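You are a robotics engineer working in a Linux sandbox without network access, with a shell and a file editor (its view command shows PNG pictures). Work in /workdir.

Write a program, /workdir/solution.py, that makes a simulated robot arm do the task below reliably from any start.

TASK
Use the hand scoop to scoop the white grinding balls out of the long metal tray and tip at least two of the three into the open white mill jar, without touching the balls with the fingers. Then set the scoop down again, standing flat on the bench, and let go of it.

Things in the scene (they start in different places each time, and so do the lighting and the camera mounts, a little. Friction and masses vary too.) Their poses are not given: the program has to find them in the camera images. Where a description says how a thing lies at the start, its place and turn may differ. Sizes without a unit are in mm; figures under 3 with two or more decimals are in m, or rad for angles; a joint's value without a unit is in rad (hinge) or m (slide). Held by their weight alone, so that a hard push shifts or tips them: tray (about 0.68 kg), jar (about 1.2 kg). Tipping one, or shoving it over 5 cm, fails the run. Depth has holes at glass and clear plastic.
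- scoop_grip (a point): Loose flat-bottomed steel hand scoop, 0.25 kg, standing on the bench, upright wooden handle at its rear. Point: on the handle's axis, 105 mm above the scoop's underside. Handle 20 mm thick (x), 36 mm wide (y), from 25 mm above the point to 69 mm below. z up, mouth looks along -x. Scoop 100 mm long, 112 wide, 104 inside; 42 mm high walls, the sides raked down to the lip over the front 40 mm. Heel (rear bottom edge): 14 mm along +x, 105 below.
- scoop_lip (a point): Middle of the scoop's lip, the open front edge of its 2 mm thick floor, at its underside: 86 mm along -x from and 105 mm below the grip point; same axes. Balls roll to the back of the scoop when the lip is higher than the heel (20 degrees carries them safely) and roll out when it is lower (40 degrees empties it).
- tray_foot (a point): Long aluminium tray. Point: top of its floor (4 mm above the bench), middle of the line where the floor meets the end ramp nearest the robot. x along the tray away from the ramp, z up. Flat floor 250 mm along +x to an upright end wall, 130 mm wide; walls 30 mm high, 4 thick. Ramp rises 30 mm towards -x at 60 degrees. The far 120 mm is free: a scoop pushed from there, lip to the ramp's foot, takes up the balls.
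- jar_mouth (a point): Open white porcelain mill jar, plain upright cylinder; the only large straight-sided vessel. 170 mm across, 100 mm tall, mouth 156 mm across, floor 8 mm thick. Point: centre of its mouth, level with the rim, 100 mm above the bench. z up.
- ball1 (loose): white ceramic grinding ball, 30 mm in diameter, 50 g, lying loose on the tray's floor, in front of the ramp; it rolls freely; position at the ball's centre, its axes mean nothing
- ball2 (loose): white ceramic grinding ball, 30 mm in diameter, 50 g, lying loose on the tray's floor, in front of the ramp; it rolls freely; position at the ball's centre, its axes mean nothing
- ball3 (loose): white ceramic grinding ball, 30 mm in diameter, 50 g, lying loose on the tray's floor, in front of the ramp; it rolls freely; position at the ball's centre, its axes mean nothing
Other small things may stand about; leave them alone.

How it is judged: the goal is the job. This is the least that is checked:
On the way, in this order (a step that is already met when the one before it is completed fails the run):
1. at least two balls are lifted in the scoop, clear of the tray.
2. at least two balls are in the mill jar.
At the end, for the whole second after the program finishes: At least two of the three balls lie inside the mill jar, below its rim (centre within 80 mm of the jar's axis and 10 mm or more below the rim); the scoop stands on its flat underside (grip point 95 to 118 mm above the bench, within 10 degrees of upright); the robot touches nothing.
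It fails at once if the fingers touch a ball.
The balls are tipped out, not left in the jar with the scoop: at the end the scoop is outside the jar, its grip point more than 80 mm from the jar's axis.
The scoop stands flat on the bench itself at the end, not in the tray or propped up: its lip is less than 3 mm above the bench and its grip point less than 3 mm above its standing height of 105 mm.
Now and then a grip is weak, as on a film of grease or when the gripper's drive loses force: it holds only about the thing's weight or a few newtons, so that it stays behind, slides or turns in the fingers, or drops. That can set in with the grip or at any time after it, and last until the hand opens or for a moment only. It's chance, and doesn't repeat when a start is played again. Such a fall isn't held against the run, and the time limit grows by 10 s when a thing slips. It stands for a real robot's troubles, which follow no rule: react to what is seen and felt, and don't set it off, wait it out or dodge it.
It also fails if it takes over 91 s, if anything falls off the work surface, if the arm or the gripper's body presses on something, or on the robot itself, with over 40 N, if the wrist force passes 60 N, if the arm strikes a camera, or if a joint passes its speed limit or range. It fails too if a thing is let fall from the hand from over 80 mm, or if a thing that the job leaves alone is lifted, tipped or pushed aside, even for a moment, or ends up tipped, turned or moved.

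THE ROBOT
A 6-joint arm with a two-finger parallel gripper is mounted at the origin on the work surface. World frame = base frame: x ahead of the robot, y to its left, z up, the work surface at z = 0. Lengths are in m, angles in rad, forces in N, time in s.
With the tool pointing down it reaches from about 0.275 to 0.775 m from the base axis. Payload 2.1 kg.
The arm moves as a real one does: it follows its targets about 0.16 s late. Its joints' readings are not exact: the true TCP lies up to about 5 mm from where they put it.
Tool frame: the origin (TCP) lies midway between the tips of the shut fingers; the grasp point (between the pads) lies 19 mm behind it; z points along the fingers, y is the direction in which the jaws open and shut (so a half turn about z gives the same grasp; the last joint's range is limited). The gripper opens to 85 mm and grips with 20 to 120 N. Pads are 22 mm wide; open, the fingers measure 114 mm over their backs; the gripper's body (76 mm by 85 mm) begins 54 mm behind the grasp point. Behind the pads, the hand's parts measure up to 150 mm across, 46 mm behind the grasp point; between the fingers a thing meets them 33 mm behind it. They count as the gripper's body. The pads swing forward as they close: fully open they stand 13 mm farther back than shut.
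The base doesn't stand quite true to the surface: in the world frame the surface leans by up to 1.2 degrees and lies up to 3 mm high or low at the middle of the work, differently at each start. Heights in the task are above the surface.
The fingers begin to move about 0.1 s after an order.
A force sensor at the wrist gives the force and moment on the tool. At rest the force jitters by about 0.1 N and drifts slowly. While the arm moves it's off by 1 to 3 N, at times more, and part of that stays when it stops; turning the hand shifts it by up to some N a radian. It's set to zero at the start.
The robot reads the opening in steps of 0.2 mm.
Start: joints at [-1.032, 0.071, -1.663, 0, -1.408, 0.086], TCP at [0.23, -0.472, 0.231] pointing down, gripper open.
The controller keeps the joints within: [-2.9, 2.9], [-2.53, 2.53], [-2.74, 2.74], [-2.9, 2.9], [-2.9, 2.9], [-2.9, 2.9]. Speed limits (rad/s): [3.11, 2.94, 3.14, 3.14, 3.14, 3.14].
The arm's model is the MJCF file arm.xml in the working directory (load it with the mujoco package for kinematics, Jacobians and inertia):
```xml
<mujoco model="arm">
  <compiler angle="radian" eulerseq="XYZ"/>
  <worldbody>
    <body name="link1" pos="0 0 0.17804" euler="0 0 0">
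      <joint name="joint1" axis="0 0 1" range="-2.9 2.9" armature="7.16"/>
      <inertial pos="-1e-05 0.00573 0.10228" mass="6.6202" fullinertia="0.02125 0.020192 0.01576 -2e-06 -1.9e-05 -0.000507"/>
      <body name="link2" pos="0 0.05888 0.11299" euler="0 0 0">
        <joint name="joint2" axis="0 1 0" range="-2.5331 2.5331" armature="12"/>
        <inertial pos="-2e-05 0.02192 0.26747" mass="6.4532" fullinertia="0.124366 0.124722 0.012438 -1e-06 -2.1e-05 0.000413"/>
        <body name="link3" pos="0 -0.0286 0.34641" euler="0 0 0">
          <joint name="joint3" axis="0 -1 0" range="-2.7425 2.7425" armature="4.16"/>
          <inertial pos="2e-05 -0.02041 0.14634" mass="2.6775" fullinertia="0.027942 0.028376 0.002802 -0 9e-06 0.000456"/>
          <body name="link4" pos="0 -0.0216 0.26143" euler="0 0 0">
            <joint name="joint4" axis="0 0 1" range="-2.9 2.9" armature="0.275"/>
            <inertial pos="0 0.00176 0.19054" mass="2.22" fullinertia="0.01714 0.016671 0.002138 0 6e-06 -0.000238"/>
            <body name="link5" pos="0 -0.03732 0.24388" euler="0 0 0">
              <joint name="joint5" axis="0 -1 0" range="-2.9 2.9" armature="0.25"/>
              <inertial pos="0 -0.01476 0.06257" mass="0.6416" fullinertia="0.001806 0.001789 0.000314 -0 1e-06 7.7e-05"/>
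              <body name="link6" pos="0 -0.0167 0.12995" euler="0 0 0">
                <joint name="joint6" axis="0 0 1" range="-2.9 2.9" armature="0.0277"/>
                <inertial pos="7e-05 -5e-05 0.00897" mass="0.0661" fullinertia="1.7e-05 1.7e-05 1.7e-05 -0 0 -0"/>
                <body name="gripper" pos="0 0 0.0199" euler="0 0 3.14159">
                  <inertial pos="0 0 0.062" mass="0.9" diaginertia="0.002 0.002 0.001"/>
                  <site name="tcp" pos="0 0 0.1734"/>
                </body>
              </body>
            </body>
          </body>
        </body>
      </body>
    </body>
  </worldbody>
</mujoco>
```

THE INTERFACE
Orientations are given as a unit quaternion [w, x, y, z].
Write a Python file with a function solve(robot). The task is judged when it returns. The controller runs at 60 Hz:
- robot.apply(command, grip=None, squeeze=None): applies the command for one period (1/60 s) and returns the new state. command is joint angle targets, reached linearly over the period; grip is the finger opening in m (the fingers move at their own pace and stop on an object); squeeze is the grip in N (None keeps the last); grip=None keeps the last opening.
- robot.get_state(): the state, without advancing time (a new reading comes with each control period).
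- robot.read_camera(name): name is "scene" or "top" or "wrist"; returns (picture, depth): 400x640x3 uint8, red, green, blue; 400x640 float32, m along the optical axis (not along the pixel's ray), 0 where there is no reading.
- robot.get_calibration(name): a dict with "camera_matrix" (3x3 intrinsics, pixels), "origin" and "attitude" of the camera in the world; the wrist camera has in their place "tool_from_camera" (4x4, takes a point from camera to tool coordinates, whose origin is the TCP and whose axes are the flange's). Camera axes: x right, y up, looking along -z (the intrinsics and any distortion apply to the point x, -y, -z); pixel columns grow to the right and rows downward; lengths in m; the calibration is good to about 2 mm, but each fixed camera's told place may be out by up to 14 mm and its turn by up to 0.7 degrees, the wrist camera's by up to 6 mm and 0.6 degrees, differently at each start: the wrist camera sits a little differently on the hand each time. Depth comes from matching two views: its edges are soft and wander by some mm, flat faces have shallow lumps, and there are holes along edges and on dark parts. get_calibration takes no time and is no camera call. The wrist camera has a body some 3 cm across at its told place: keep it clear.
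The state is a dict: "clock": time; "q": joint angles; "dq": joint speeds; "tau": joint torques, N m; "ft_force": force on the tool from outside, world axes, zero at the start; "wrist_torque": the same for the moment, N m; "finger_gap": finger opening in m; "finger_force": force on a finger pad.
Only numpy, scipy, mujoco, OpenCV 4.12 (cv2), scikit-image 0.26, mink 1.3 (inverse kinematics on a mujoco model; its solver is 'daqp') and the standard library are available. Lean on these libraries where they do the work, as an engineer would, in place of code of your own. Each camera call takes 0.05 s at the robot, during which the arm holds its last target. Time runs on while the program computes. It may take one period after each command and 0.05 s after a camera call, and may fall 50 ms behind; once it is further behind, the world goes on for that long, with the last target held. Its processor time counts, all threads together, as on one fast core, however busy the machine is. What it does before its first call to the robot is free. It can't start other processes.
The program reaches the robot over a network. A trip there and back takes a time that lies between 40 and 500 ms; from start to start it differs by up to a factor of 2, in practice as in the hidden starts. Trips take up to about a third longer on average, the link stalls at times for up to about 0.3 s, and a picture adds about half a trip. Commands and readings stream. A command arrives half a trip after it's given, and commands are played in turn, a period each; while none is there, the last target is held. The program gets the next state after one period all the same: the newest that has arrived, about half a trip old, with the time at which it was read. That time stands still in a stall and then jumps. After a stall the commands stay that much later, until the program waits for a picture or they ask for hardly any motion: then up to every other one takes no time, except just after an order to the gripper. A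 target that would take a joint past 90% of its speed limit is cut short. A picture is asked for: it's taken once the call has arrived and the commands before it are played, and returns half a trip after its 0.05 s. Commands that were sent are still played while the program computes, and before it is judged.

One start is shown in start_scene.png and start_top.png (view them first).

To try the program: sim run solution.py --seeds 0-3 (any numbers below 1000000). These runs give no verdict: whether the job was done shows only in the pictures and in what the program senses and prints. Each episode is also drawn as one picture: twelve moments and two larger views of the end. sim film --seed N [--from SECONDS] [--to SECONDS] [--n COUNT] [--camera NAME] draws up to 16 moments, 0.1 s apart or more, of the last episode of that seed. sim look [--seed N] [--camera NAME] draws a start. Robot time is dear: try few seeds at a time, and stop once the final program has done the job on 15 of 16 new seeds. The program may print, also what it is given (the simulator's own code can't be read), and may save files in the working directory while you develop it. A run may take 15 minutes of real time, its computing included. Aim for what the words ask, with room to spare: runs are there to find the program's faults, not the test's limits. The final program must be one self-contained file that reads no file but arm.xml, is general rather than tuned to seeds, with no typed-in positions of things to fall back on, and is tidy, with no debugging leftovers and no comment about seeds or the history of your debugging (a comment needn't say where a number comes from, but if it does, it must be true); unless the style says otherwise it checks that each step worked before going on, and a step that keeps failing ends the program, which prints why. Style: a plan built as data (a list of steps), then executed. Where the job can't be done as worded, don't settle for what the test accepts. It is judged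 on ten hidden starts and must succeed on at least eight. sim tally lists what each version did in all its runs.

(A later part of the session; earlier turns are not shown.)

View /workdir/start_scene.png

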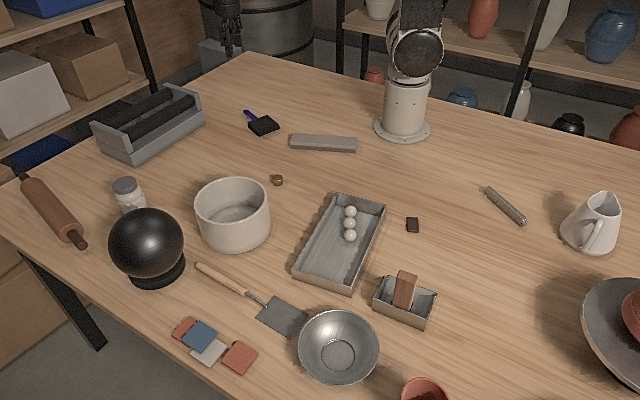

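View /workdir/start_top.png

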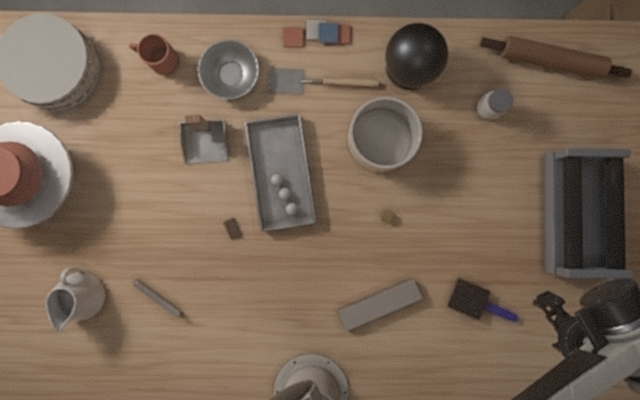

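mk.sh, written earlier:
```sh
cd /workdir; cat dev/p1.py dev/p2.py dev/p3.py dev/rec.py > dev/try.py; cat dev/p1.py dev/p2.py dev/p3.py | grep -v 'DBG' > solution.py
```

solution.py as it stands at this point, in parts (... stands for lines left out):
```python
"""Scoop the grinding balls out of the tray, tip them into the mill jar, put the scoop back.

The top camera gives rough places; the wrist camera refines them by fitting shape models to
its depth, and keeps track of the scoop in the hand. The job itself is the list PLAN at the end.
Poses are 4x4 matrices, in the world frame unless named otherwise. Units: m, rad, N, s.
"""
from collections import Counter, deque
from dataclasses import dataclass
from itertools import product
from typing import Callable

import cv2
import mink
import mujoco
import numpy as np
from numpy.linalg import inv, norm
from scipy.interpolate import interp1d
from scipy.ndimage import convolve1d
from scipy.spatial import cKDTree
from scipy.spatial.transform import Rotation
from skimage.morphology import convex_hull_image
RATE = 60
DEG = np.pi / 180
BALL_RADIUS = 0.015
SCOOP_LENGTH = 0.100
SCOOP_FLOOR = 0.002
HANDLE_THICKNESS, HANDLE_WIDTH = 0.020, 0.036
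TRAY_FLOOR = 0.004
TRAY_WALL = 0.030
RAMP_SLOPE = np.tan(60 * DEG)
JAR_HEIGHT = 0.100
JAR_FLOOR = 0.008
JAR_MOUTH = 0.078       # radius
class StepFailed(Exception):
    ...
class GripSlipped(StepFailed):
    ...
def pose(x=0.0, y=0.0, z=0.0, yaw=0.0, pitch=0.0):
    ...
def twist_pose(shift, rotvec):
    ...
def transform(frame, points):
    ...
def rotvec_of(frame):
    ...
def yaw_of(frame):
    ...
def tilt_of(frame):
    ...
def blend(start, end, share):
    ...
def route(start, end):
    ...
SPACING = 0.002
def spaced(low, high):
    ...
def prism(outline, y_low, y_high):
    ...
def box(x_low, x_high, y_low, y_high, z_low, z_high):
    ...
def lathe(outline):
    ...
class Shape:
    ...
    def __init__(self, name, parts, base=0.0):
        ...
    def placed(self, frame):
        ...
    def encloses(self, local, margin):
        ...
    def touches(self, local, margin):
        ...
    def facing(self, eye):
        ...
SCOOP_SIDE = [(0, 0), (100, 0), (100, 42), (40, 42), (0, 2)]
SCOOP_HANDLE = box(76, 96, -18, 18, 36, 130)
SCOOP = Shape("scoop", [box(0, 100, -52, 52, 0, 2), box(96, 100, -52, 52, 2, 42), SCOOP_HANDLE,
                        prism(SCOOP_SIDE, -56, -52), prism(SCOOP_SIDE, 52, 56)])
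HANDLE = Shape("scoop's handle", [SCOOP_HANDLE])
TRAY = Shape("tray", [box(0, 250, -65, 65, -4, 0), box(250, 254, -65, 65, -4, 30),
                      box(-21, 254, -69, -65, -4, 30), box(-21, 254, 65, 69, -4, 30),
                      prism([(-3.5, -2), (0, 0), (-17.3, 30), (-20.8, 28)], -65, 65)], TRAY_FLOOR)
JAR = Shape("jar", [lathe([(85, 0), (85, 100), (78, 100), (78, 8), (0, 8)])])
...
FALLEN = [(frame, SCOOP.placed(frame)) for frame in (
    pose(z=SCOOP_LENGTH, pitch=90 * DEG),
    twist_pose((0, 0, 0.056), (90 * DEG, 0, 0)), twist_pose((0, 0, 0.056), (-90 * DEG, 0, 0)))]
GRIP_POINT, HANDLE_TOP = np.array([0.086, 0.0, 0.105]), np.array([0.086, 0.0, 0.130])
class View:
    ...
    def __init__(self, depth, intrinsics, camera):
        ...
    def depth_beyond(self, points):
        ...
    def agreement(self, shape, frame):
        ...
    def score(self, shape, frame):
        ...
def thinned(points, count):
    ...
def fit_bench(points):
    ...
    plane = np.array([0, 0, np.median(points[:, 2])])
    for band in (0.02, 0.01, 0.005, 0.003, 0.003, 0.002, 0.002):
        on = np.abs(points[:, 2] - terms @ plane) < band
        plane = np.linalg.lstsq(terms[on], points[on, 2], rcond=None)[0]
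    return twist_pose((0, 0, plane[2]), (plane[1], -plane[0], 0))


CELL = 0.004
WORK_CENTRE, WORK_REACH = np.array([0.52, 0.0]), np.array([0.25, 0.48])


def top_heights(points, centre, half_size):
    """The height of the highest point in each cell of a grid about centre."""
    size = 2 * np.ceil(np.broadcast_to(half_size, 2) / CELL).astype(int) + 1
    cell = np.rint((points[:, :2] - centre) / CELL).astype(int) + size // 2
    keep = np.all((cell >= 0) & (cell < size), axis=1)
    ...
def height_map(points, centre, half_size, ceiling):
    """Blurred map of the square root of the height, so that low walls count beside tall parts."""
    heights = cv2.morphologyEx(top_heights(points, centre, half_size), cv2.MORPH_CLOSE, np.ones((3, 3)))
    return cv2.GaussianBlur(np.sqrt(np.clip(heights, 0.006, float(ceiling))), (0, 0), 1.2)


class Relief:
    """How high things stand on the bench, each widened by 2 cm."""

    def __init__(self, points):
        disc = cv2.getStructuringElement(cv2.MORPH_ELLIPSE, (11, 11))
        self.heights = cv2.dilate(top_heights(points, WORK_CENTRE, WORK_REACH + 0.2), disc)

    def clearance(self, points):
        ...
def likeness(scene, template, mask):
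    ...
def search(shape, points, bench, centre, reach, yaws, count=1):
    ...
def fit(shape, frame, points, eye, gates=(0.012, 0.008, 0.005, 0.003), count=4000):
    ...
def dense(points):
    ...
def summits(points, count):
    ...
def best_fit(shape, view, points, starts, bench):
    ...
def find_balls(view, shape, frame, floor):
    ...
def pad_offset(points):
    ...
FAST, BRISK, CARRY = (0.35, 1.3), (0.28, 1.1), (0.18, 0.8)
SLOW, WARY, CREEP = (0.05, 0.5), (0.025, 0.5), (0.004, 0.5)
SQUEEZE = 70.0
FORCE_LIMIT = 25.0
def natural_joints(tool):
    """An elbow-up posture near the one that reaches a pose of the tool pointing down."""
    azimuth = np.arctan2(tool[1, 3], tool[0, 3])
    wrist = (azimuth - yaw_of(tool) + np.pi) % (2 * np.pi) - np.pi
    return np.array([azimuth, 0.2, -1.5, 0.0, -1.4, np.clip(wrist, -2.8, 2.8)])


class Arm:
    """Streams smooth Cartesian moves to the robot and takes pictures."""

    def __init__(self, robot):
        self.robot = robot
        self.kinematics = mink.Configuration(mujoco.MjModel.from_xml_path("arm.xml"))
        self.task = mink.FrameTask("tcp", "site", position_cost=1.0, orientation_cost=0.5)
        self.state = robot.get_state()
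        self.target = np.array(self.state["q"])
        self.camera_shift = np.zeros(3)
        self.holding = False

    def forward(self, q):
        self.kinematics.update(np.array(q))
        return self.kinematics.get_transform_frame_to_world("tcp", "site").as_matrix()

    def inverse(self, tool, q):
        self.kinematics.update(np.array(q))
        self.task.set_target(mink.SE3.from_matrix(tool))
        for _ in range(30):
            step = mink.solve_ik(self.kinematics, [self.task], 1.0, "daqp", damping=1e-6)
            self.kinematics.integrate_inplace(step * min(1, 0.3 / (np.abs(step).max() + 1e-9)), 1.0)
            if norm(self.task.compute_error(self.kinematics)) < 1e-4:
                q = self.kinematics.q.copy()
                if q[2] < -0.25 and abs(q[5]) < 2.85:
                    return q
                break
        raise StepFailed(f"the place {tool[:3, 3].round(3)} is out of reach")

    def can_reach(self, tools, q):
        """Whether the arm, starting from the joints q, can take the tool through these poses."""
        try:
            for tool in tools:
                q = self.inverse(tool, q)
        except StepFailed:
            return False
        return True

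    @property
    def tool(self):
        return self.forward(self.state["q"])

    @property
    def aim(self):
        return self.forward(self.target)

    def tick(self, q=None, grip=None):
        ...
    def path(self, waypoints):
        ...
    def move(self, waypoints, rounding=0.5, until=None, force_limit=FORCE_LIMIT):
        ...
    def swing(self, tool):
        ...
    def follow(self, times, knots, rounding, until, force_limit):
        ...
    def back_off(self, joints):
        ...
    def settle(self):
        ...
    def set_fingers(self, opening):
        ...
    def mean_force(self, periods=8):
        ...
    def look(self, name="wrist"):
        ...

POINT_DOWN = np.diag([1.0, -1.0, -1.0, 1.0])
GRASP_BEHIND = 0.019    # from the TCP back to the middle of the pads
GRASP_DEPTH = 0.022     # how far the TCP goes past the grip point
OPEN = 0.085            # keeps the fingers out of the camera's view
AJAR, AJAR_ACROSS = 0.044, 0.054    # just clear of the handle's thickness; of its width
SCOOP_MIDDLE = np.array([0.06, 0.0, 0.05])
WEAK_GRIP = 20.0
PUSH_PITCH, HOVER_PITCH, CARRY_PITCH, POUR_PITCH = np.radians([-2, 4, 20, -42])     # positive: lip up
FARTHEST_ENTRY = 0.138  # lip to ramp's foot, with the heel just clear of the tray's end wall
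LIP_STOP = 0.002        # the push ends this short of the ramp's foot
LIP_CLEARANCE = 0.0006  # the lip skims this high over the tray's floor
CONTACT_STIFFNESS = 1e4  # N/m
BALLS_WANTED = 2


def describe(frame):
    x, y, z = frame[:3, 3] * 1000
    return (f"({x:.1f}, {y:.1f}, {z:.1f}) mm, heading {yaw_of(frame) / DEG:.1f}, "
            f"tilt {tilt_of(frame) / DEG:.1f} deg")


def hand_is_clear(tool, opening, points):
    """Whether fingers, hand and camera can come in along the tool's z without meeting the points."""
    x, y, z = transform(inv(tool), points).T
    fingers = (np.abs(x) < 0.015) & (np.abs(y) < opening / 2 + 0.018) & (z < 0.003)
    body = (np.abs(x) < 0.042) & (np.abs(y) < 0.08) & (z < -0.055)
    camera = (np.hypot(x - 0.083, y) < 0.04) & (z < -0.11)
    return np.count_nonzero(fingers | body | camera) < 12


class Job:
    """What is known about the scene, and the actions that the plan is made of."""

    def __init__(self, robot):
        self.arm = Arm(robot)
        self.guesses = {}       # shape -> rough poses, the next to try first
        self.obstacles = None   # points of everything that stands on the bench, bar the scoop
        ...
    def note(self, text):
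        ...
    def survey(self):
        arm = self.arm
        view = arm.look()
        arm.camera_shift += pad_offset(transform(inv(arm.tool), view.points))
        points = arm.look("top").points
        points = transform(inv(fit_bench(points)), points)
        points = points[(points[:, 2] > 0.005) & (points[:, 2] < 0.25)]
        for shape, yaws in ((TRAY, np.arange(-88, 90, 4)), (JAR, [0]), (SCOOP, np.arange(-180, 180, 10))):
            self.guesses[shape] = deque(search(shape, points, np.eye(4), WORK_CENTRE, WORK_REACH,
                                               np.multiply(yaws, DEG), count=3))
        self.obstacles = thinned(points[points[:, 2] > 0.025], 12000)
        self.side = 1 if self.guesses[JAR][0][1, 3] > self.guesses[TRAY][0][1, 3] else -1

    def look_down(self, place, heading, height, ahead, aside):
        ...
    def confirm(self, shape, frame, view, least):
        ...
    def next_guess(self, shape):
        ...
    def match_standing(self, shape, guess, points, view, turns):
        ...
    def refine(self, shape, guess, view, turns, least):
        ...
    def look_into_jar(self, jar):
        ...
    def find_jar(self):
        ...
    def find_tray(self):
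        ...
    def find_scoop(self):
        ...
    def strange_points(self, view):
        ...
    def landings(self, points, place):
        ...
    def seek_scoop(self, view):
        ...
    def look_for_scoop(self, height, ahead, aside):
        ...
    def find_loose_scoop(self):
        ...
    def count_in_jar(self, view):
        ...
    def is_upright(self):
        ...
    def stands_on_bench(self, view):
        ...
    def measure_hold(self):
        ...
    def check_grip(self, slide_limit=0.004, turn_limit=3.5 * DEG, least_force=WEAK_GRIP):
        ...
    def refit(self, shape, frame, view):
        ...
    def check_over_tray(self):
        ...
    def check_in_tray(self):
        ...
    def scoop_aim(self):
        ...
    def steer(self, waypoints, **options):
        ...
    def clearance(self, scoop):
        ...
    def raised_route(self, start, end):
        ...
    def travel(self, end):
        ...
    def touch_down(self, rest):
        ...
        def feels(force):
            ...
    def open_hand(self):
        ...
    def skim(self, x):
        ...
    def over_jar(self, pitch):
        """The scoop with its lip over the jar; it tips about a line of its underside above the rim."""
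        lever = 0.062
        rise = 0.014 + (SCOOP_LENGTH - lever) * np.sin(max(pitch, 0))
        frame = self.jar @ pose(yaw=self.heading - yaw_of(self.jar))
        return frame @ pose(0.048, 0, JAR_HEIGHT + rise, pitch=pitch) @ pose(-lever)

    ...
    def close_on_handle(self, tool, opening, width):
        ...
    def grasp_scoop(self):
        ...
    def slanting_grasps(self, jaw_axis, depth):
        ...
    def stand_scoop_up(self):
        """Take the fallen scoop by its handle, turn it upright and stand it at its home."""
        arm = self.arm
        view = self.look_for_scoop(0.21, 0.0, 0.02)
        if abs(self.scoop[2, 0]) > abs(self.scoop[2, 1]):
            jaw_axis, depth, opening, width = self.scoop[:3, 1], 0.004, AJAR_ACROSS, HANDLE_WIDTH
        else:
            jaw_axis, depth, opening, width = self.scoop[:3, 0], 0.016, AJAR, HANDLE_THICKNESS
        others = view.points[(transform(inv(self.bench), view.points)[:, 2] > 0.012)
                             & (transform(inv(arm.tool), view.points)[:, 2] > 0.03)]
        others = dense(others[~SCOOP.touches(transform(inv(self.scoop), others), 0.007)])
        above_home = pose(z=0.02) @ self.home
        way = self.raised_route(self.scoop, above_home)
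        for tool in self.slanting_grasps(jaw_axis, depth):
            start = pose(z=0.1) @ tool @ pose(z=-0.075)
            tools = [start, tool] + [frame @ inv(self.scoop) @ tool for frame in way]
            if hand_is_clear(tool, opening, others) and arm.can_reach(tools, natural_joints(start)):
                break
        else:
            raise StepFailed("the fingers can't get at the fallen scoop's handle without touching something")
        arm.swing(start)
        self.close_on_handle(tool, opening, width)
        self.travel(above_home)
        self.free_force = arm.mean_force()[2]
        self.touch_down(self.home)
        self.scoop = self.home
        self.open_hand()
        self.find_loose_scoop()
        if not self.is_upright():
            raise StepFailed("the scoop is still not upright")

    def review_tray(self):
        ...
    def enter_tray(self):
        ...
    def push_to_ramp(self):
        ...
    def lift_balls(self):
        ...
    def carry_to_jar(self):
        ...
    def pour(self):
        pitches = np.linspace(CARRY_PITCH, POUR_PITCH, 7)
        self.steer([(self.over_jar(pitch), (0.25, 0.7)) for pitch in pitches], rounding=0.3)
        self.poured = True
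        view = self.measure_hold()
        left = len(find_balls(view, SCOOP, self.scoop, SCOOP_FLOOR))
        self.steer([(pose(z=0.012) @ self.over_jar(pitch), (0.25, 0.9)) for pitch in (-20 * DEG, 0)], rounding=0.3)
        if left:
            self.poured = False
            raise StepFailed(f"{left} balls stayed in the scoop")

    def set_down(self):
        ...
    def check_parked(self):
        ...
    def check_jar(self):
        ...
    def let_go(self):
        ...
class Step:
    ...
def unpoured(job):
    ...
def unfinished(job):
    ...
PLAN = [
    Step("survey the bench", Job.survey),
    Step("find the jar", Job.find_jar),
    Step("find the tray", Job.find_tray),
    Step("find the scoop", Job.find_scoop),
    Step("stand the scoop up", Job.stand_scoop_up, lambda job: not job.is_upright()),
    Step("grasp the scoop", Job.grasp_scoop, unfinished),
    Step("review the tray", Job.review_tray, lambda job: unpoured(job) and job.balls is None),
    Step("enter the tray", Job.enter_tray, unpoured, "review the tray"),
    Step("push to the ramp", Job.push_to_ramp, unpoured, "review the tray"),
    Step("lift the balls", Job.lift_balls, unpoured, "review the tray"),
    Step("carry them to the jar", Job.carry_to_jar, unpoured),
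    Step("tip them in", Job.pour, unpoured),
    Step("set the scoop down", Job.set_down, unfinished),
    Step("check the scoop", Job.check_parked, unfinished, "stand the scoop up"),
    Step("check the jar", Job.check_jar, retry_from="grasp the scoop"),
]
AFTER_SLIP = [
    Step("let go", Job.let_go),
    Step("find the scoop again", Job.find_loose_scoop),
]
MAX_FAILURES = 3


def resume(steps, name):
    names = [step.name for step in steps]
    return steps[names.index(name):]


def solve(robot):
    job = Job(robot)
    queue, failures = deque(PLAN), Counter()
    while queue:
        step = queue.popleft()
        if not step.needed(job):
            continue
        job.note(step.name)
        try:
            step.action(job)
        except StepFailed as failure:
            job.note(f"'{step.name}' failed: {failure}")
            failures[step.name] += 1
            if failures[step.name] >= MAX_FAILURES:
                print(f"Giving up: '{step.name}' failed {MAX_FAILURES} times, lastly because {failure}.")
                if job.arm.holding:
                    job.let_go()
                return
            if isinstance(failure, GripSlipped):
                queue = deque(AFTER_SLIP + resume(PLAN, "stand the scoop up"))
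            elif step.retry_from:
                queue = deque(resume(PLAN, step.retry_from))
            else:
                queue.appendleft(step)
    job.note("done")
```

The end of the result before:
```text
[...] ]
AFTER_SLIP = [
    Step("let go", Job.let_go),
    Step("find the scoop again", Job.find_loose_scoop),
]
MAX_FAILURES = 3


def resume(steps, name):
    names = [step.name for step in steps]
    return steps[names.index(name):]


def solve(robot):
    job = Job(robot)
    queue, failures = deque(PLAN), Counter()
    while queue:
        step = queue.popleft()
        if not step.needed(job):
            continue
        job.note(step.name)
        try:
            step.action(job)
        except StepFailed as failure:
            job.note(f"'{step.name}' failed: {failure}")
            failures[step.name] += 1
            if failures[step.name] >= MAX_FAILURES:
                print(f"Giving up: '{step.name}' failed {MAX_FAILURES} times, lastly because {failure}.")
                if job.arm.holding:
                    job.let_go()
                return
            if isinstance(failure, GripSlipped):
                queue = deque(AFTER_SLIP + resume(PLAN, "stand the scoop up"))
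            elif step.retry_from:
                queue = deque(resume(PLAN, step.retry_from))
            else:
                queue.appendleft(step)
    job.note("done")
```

```bash
cd /workdir && python - <<'E'
def rep(a,b):
    global s
    assert s.count(a)==1,(s.count(a),a); s=s.replace(a,b)
def span(a,b,new):
    global s
    i=s.index(a); j=s.index(b,i); s=s[:i]+new+s[j:]
s=open('dev/p3.py').read()
span("def hand_is_clear(","class Job:","")
rep("hand_is_clear(tool, opening, others)","arm.fits(tool, opening, others)")
rep("        self.poured = True\n        view = self.measure_hold()","        self.poured, self.rest = True, self.home\n        view = self.measure_hold()")
rep("WEAK_GRIP = 20.0\n","WEAK_GRIP = 20.0        # a pad force below this is not trusted to hold\n")
rep("""MAX_FAILURES = 3


def resume(steps, name):
    names = [step.name for step in steps]
    return steps[names.index(name):]
""",'''AFTER_OTHER_FAILURE = [
    Step("check the grip", Job.check_grip, lambda job: job.arm.holding),
]
MAX_FAILURES = 3


def plan_from(name):
    return PLAN[[step.name for step in PLAN].index(name):]


def replan(step, failure, remaining):
    """The steps to take after a failure."""
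    if isinstance(failure, GripSlipped):
        return AFTER_SLIP + plan_from("stand the scoop up")
    if step.retry_from:
        return AFTER_OTHER_FAILURE + plan_from(step.retry_from)
    return AFTER_OTHER_FAILURE + [step, *remaining]
''')
span("                if job.arm.holding:\n                    job.let_go()",'    job.note("done")','''                if job.arm.holding:
                    with suppress(StepFailed):
                        job.let_go()
                return
            queue = deque(replan(step, failure, queue))
''')
open('dev/p3.py','w').write(s)
s=open('dev/p1.py').read()
rep("from dataclasses","from contextlib import suppress\nfrom dataclasses")
open('dev/p1.py','w').write(s)
s=open('dev/p2.py').read()
rep('''    @property
    def tool(self):
''','''    def fits(self, tool, opening, points):
        """Whether fingers, hand and camera can come in along the tool's z without meeting the points."""
        x, y, z = transform(inv(tool), points).T
        lens = self.robot.get_calibration("wrist")["tool_from_camera"][:3, 3]
        fingers = (np.abs(x) < 0.015) & (np.abs(y) < opening / 2 + 0.018) & (z < 0.003)
        body = (np.abs(x) < 0.042) & (np.abs(y) < 0.08) & (z < -0.055)
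        camera = (np.hypot(x - lens[0], y - lens[1]) < 0.035) & (z < lens[2] + 0.035)
        return np.count_nonzero(fingers | body | camera) < 12

    @property
    def tool(self):
        """The tool's pose by the joints' readings."""
''')
rep('''    def aim(self):
''','''    def aim(self):
        """The tool's pose by the joints' targets."""
''')
open('dev/p2.py','w').write(s)
E
sh dev/mk.sh; sim run solution.py --seeds 100-107 > /tmp/r1; grep -E "^seed|peaks|fail|Giving|balls|corners|done|Error|Trace" /tmp/r1
```

```text
seed 100: ran (46.75 s, 1.77 s of it while the program computed)
  peaks (forces smoothed over 0.04 s; joint_speed as a share of its limit): {'wrist_N': 8.98, 'joint_speed': 0.47}
      5.5 s  3 balls in the tray
     23.1 s  3 balls on the scoop, [6. 6. 6.] mm behind its lip
     23.1 s  lift the balls
     25.7 s  the scoop is 1.8 N heavier; 1 balls show beside the handle
     42.9 s  the scoop's corners are [ 0.   0.  -0.1 -0.1] mm above the bench
     45.3 s  3 balls seen in the jar
     45.3 s  done
seed 101: ran (44.77 s, 1.82 s of it while the program computed)
  peaks (forces smoothed over 0.04 s; joint_speed as a share of its limit): {'wrist_N': 9.78, 'joint_speed': 0.4}
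      5.4 s  3 balls in the tray
     22.3 s  3 balls on the scoop, [6. 6. 6.] mm behind its lip
     22.3 s  lift the balls
     24.8 s  the scoop is 1.7 N heavier; 1 balls show beside the handle
     41.2 s  the scoop's corners are [ 0.1 -0.  -0.1 -0.3] mm above the bench
     43.4 s  3 balls seen in the jar
     43.4 s  done
seed 102: ran (61.08 s, 2.41 s of it while the program computed)
  peaks (forces smoothed over 0.04 s; joint_speed as a share of its limit): {'wrist_N': 7.23, 'joint_speed': 0.5}
      5.4 s  3 balls in the tray
     13.2 s  'enter the tray' failed: the scoop slid 5 mm and turned 1 deg in the fingers
     20.4 s  the scoop's corners are [3.5 3.2 4.1 3.9] mm above the bench
     26.2 s  balls seen in the tray at [99.] mm from the ramp
     37.6 s  3 balls on the scoop, [6. 6. 6.] mm behind its lip
     37.6 s  lift the balls
     40.0 s  the scoop is 1.2 N heavier; 1 balls show beside the handle
     57.5 s  the scoop's corners are [ 0.1 -0.3  0.3 -0.1] mm above the bench
     59.7 s  3 balls seen in the jar
     59.7 s  done
seed 103: ran (48.74 s, 1.73 s of it while the program computed)
  peaks (forces smoothed over 0.04 s; joint_speed as a share of its limit): {'wrist_N': 11.52, 'joint_speed': 0.5}
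      4.7 s  3 balls in the tray
     22.6 s  3 balls on the scoop, [6. 6. 6.] mm behind its lip
     22.6 s  lift the balls
     26.6 s  the scoop is 1.8 N heavier; 1 balls show beside the handle
     44.8 s  the scoop's corners are [-0.1  0.1 -0.   0.2] mm above the bench
     47.3 s  3 balls seen in the jar
     47.3 s  done
seed 104: ran (47.45 s, 1.88 s of it while the program computed)
  peaks (forces smoothed over 0.04 s; joint_speed as a share of its limit): {'wrist_N': 10.44, 'joint_speed': 0.57}
      4.6 s  3 balls in the tray
     22.9 s  3 balls on the scoop, [6. 6. 6.] mm behind its lip
     22.9 s  lift the balls
     25.6 s  the scoop is 1.6 N heavier; 1 balls show beside the handle
     43.6 s  the scoop's corners are [-0.3 -0.  -0.1  0.2] mm above the bench
     46.0 s  3 balls seen in the jar
     46.0 s  done
seed 105: ran (45.37 s, 1.8 s of it while the program computed)
  peaks (forces smoothed over 0.04 s; joint_speed as a share of its limit): {'wrist_N': 6.76, 'joint_speed': 0.52}
      4.6 s  3 balls in the tray
     21.6 s  3 balls on the scoop, [6. 6. 6.] mm behind its lip
     21.6 s  lift the balls
     24.1 s  the scoop is 1.7 N heavier; 1 balls show beside the handle
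     41.4 s  the scoop's corners are [-0.2 -0.1  0.2  0.3] mm above the bench
     43.9 s  3 balls seen in the jar
     43.9 s  done
seed 106: ran (45.62 s, 1.85 s of it while the program computed)
  peaks (forces smoothed over 0.04 s; joint_speed as a share of its limit): {'wrist_N': 7.25, 'joint_speed': 0.48}
      5.0 s  3 balls in the tray
     22.7 s  3 balls on the scoop, [6. 6. 6.] mm behind its lip
     22.7 s  lift the balls
     25.2 s  the scoop is 1.7 N heavier; 1 balls show beside the handle
     42.0 s  the scoop's corners are [-0.3 -0.  -0.3  0. ] mm above the bench
     44.2 s  3 balls seen in the jar
     44.2 s  done
seed 107: ran (44.88 s, 1.8 s of it while the program computed)
  peaks (forces smoothed over 0.04 s; joint_speed as a share of its limit): {'wrist_N': 11.9, 'joint_speed': 0.4}
      5.3 s  3 balls in the tray
     22.4 s  3 balls on the scoop, [6. 6. 6.] mm behind its lip
     22.4 s  lift the balls
     24.8 s  the scoop is 1.8 N heavier; 1 balls show beside the handle
     41.4 s  the scoop's corners are [-0.1 -0.4  0.3 -0. ] mm above the bench
     43.5 s  3 balls seen in the jar
     43.5 s  done
seed 100 drawn, picture: /workdir/pics/film_33_100.png
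seed 101 drawn, picture: /workdir/pics/film_33_101.png
seed 102 drawn, picture: /workdir/pics/film_33_102.png
seed 103 drawn, picture: /workdir/pics/film_33_103.png
seed 104 drawn, picture: /workdir/pics/film_33_104.png
seed 105 drawn, picture: /workdir/pics/film_33_105.png
seed 106 drawn, picture: /workdir/pics/film_33_106.png
seed 107 drawn, picture: /workdir/pics/film_33_107.png
```

```bash
cd /workdir && cat > dev/ends.py <<'E'
import sys,glob,cv2,numpy as np
R=[]
for f in sys.argv[1:]:
    a=cv2.imread(f); R.append(np.hstack([cv2.resize(np.vstack([a[:225,:300],a[450:675,900:]]),(267,400)),cv2.resize(a[675:,:600],(533,400))]))
cv2.imwrite('pics/a.png',np.vstack([np.hstack(R[i:i+2]) for i in range(0,len(R),2)]))
E
python dev/ends.py pics/film_33_10?.png
```

View /workdir/pics/a.png

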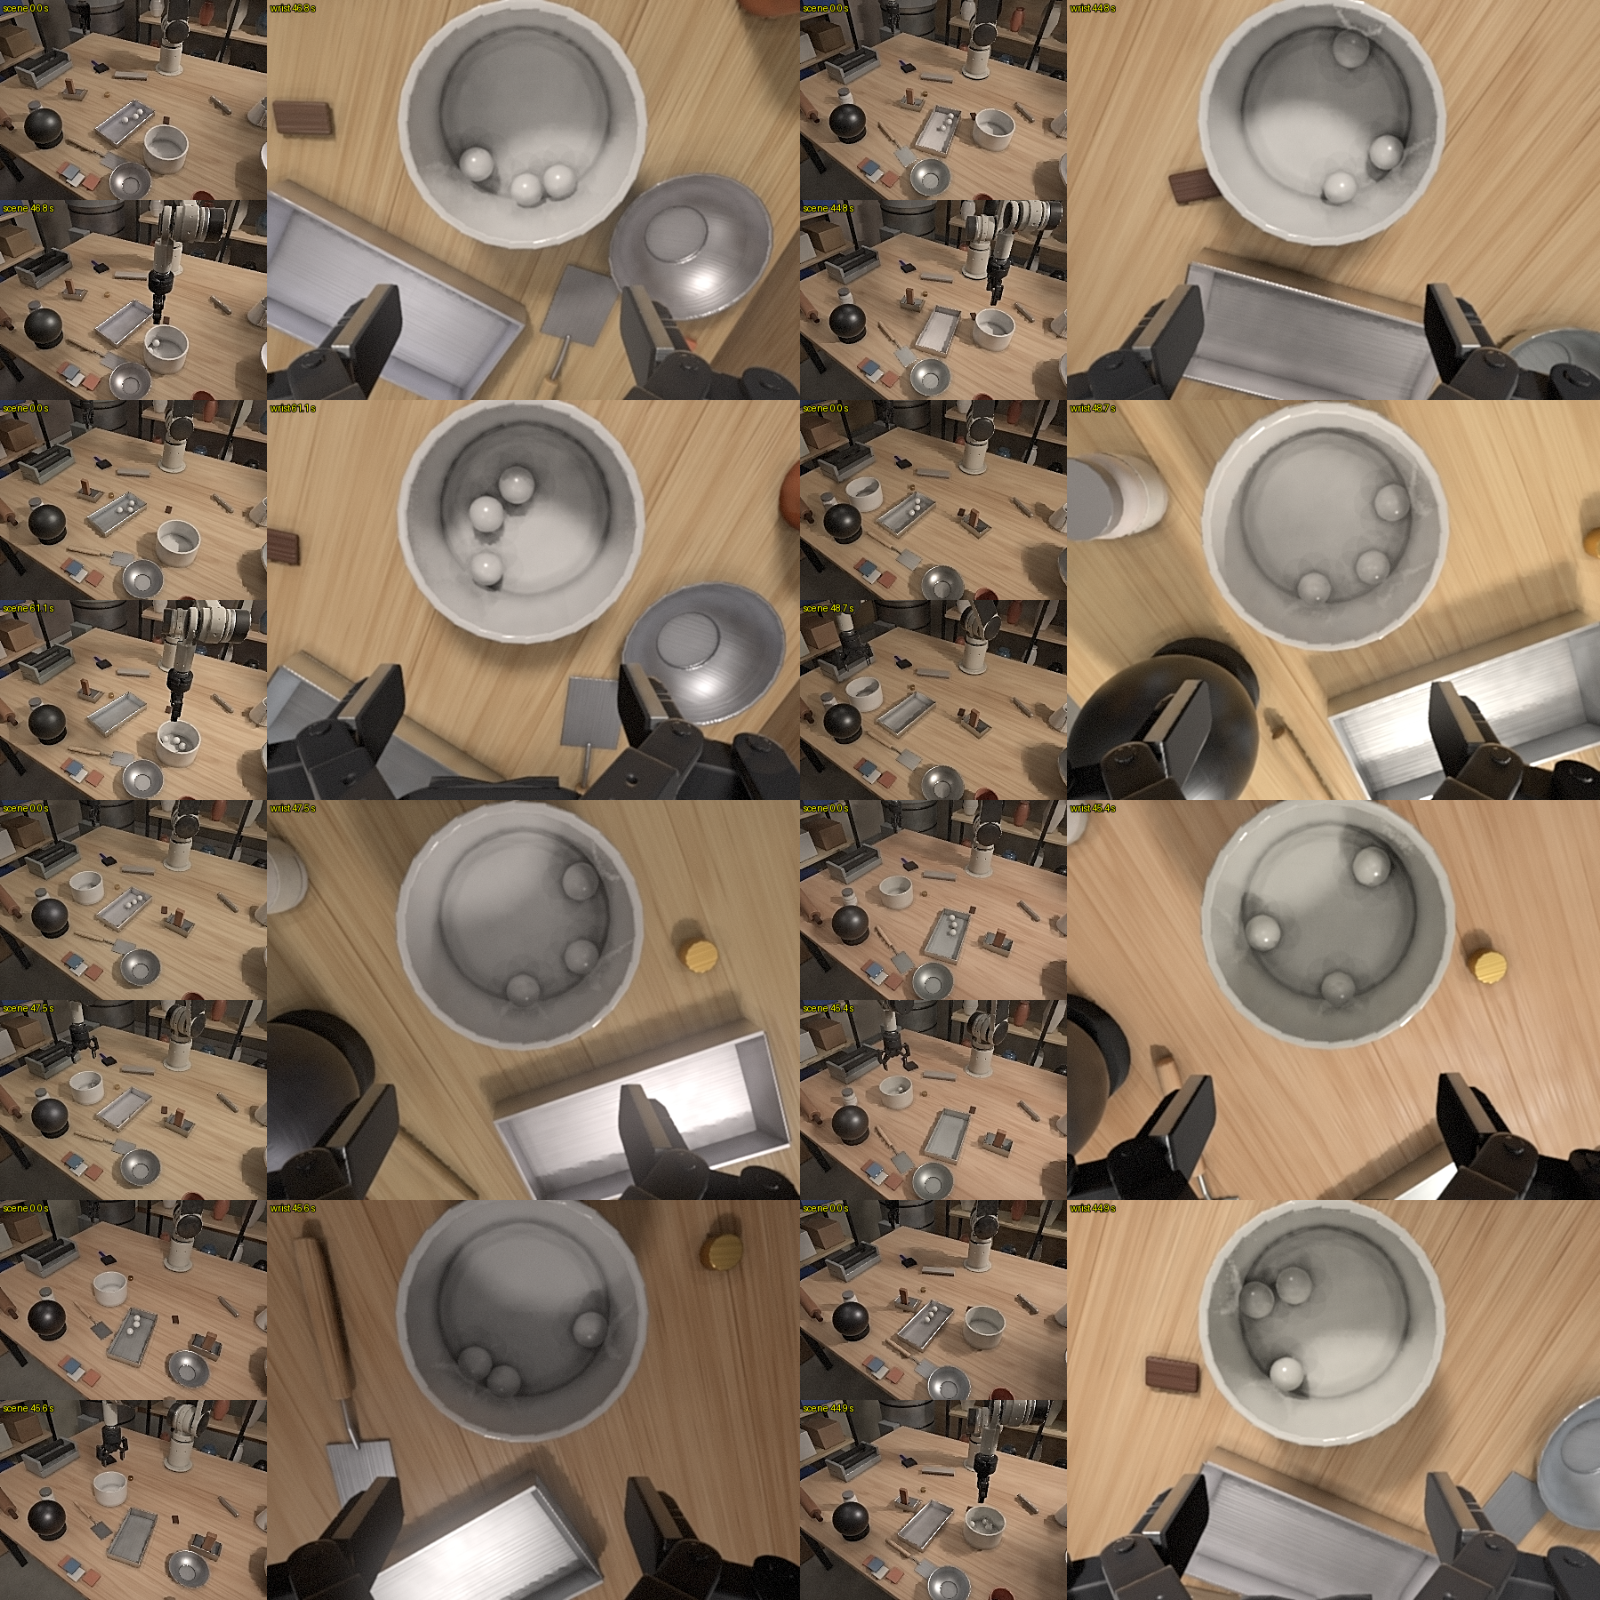

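```bash
cd /workdir && python - <<'E'
def rep(a,b):
    global s
    assert s.count(a)==1,(s.count(a),a); s=s.replace(a,b)
s=open('dev/p1.py').read()
rep('''    """How high things stand on the bench, each widened by 2 cm."""
''','''    """How high things stand on the bench, each widened by 2 cm; low clutter is assumed everywhere."""
''')
rep("WORK_REACH + 0.2), disc)\n","WORK_REACH + 0.2), disc).clip(CLUTTER)\n")
rep("CELL = 0.004\n","CELL = 0.004\nCLUTTER = 0.025         # things lower than this are not mapped one by one\n")
open('dev/p1.py','w').write(s)
s=open('dev/p3.py').read()
rep("points[:, 2] > 0.025], 12000","points[:, 2] > CLUTTER], 12000")
rep("""        lever = 0.062
        rise = 0.014 + (SCOOP_LENGTH - lever) * np.sin(max(pitch, 0))
""","""        lever = 0.068
        rise = np.interp(pitch, (-15 * DEG, 0), (0.008, 0.014)) + (SCOOP_LENGTH - lever) * np.sin(max(pitch, 0))
""")
rep("(0.25, 0.7)) for pitch","(0.25, 0.8)) for pitch")
rep("pose(z=0.012) @ self.over_jar(pitch)","pose(z=0.016) @ self.over_jar(pitch)")
open('dev/p3.py','w').write(s)
E
sh dev/mk.sh; awk 'length>118{print FILENAME": "FNR": "length}' solution.py; grep -n -i "dbg\|seed" solution.py
python - <<'E'
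import re
s=open('/workdir/solution.py').read()
for n in set(re.findall(r'def (\w+)',s))|set(re.findall(r'\b[A-Z][A-Z_]{2,}\b',s)):
    if len(re.findall(r'\b'+n+r'\b',s))<2: print('unused',n)
E
sim run solution.py --seeds 200-207 > /tmp/r2; grep -E "^seed|peaks|fail|Giving|in the jar|corners|done|Error|Trace" /tmp/r2
```

```text
unused TM_CCORR
unused MORPH_ELLIPSE
unused ICP
unused MORPH_CLOSE
unused ZYX
unused BORDER_REPLICATE
unused TRAY_WALL
seed 200: ran (46.27 s, 1.67 s of it while the program computed)
  peaks (forces smoothed over 0.04 s; joint_speed as a share of its limit): {'wrist_N': 10.79, 'joint_speed': 0.31}
     42.6 s  the scoop's corners are [-0.1 -0.2  0.4  0.3] mm above the bench
     44.8 s  3 balls seen in the jar
     44.8 s  done
seed 201: ran (79.6 s, 2.78 s of it while the program computed)
  peaks (forces smoothed over 0.04 s; joint_speed as a share of its limit): {'wrist_N': 9.91, 'joint_speed': 0.31}
     26.8 s  'lift the balls' failed: the scoop slid 4 mm and turned 1 deg in the fingers
     33.8 s  the scoop's corners are [3.9 3.9 3.1 3.1] mm above the bench
     76.0 s  the scoop's corners are [ 0.1 -0.1  0.  -0.1] mm above the bench
     78.2 s  3 balls seen in the jar
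     78.2 s  done
seed 202: ran (43.99 s, 1.64 s of it while the program computed)
  peaks (forces smoothed over 0.04 s; joint_speed as a share of its limit): {'wrist_N': 10.47, 'joint_speed': 0.59}
     40.1 s  the scoop's corners are [-0.2 -0.1 -0.   0.1] mm above the bench
     42.6 s  3 balls seen in the jar
     42.6 s  done
seed 203: ran (46.83 s, 1.82 s of it while the program computed)
  peaks (forces smoothed over 0.04 s; joint_speed as a share of its limit): {'wrist_N': 9.93, 'joint_speed': 0.34}
     43.0 s  the scoop's corners are [-0.  -0.  -0.2 -0.2] mm above the bench
     45.4 s  3 balls seen in the jar
     45.4 s  done
seed 204: ran (48.55 s, 1.76 s of it while the program computed)
  peaks (forces smoothed over 0.04 s; joint_speed as a share of its limit): {'wrist_N': 9.13, 'joint_speed': 0.31}
     44.5 s  the scoop's corners are [ 0.  -0.1  0.  -0.1] mm above the bench
     47.1 s  3 balls seen in the jar
     47.1 s  done
seed 205: ran (48.15 s, 2.08 s of it while the program computed)
  peaks (forces smoothed over 0.04 s; joint_speed as a share of its limit): {'wrist_N': 6.67, 'joint_speed': 0.3}
     44.2 s  the scoop's corners are [-0.2 -0.  -0.   0.1] mm above the bench
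     46.7 s  3 balls seen in the jar
     46.7 s  done
seed 206: ran (45.49 s, 1.74 s of it while the program computed)
  peaks (forces smoothed over 0.04 s; joint_speed as a share of its limit): {'wrist_N': 10.48, 'joint_speed': 0.59}
     41.8 s  the scoop's corners are [-0.2 -0.3  0.3  0.2] mm above the bench
     44.1 s  3 balls seen in the jar
     44.1 s  done
seed 207: ran (46.84 s, 1.97 s of it while the program computed)
  peaks (forces smoothed over 0.04 s; joint_speed as a share of its limit): {'wrist_N': 11.02, 'joint_speed': 0.56}
     43.0 s  the scoop's corners are [-0.3  0.1 -0.2  0.2] mm above the bench
     45.4 s  3 balls seen in the jar
     45.4 s  done
seed 200 drawn, picture: /workdir/pics/film_41_200.png
seed 201 drawn, picture: /workdir/pics/film_41_201.png
seed 202 drawn, picture: /workdir/pics/film_41_202.png
seed 203 drawn, picture: /workdir/pics/film_41_203.png
seed 204 drawn, picture: /workdir/pics/film_41_204.png
seed 205 drawn, picture: /workdir/pics/film_41_205.png
seed 206 drawn, picture: /workdir/pics/film_41_206.png
seed 207 drawn, picture: /workdir/pics/film_41_207.png
```

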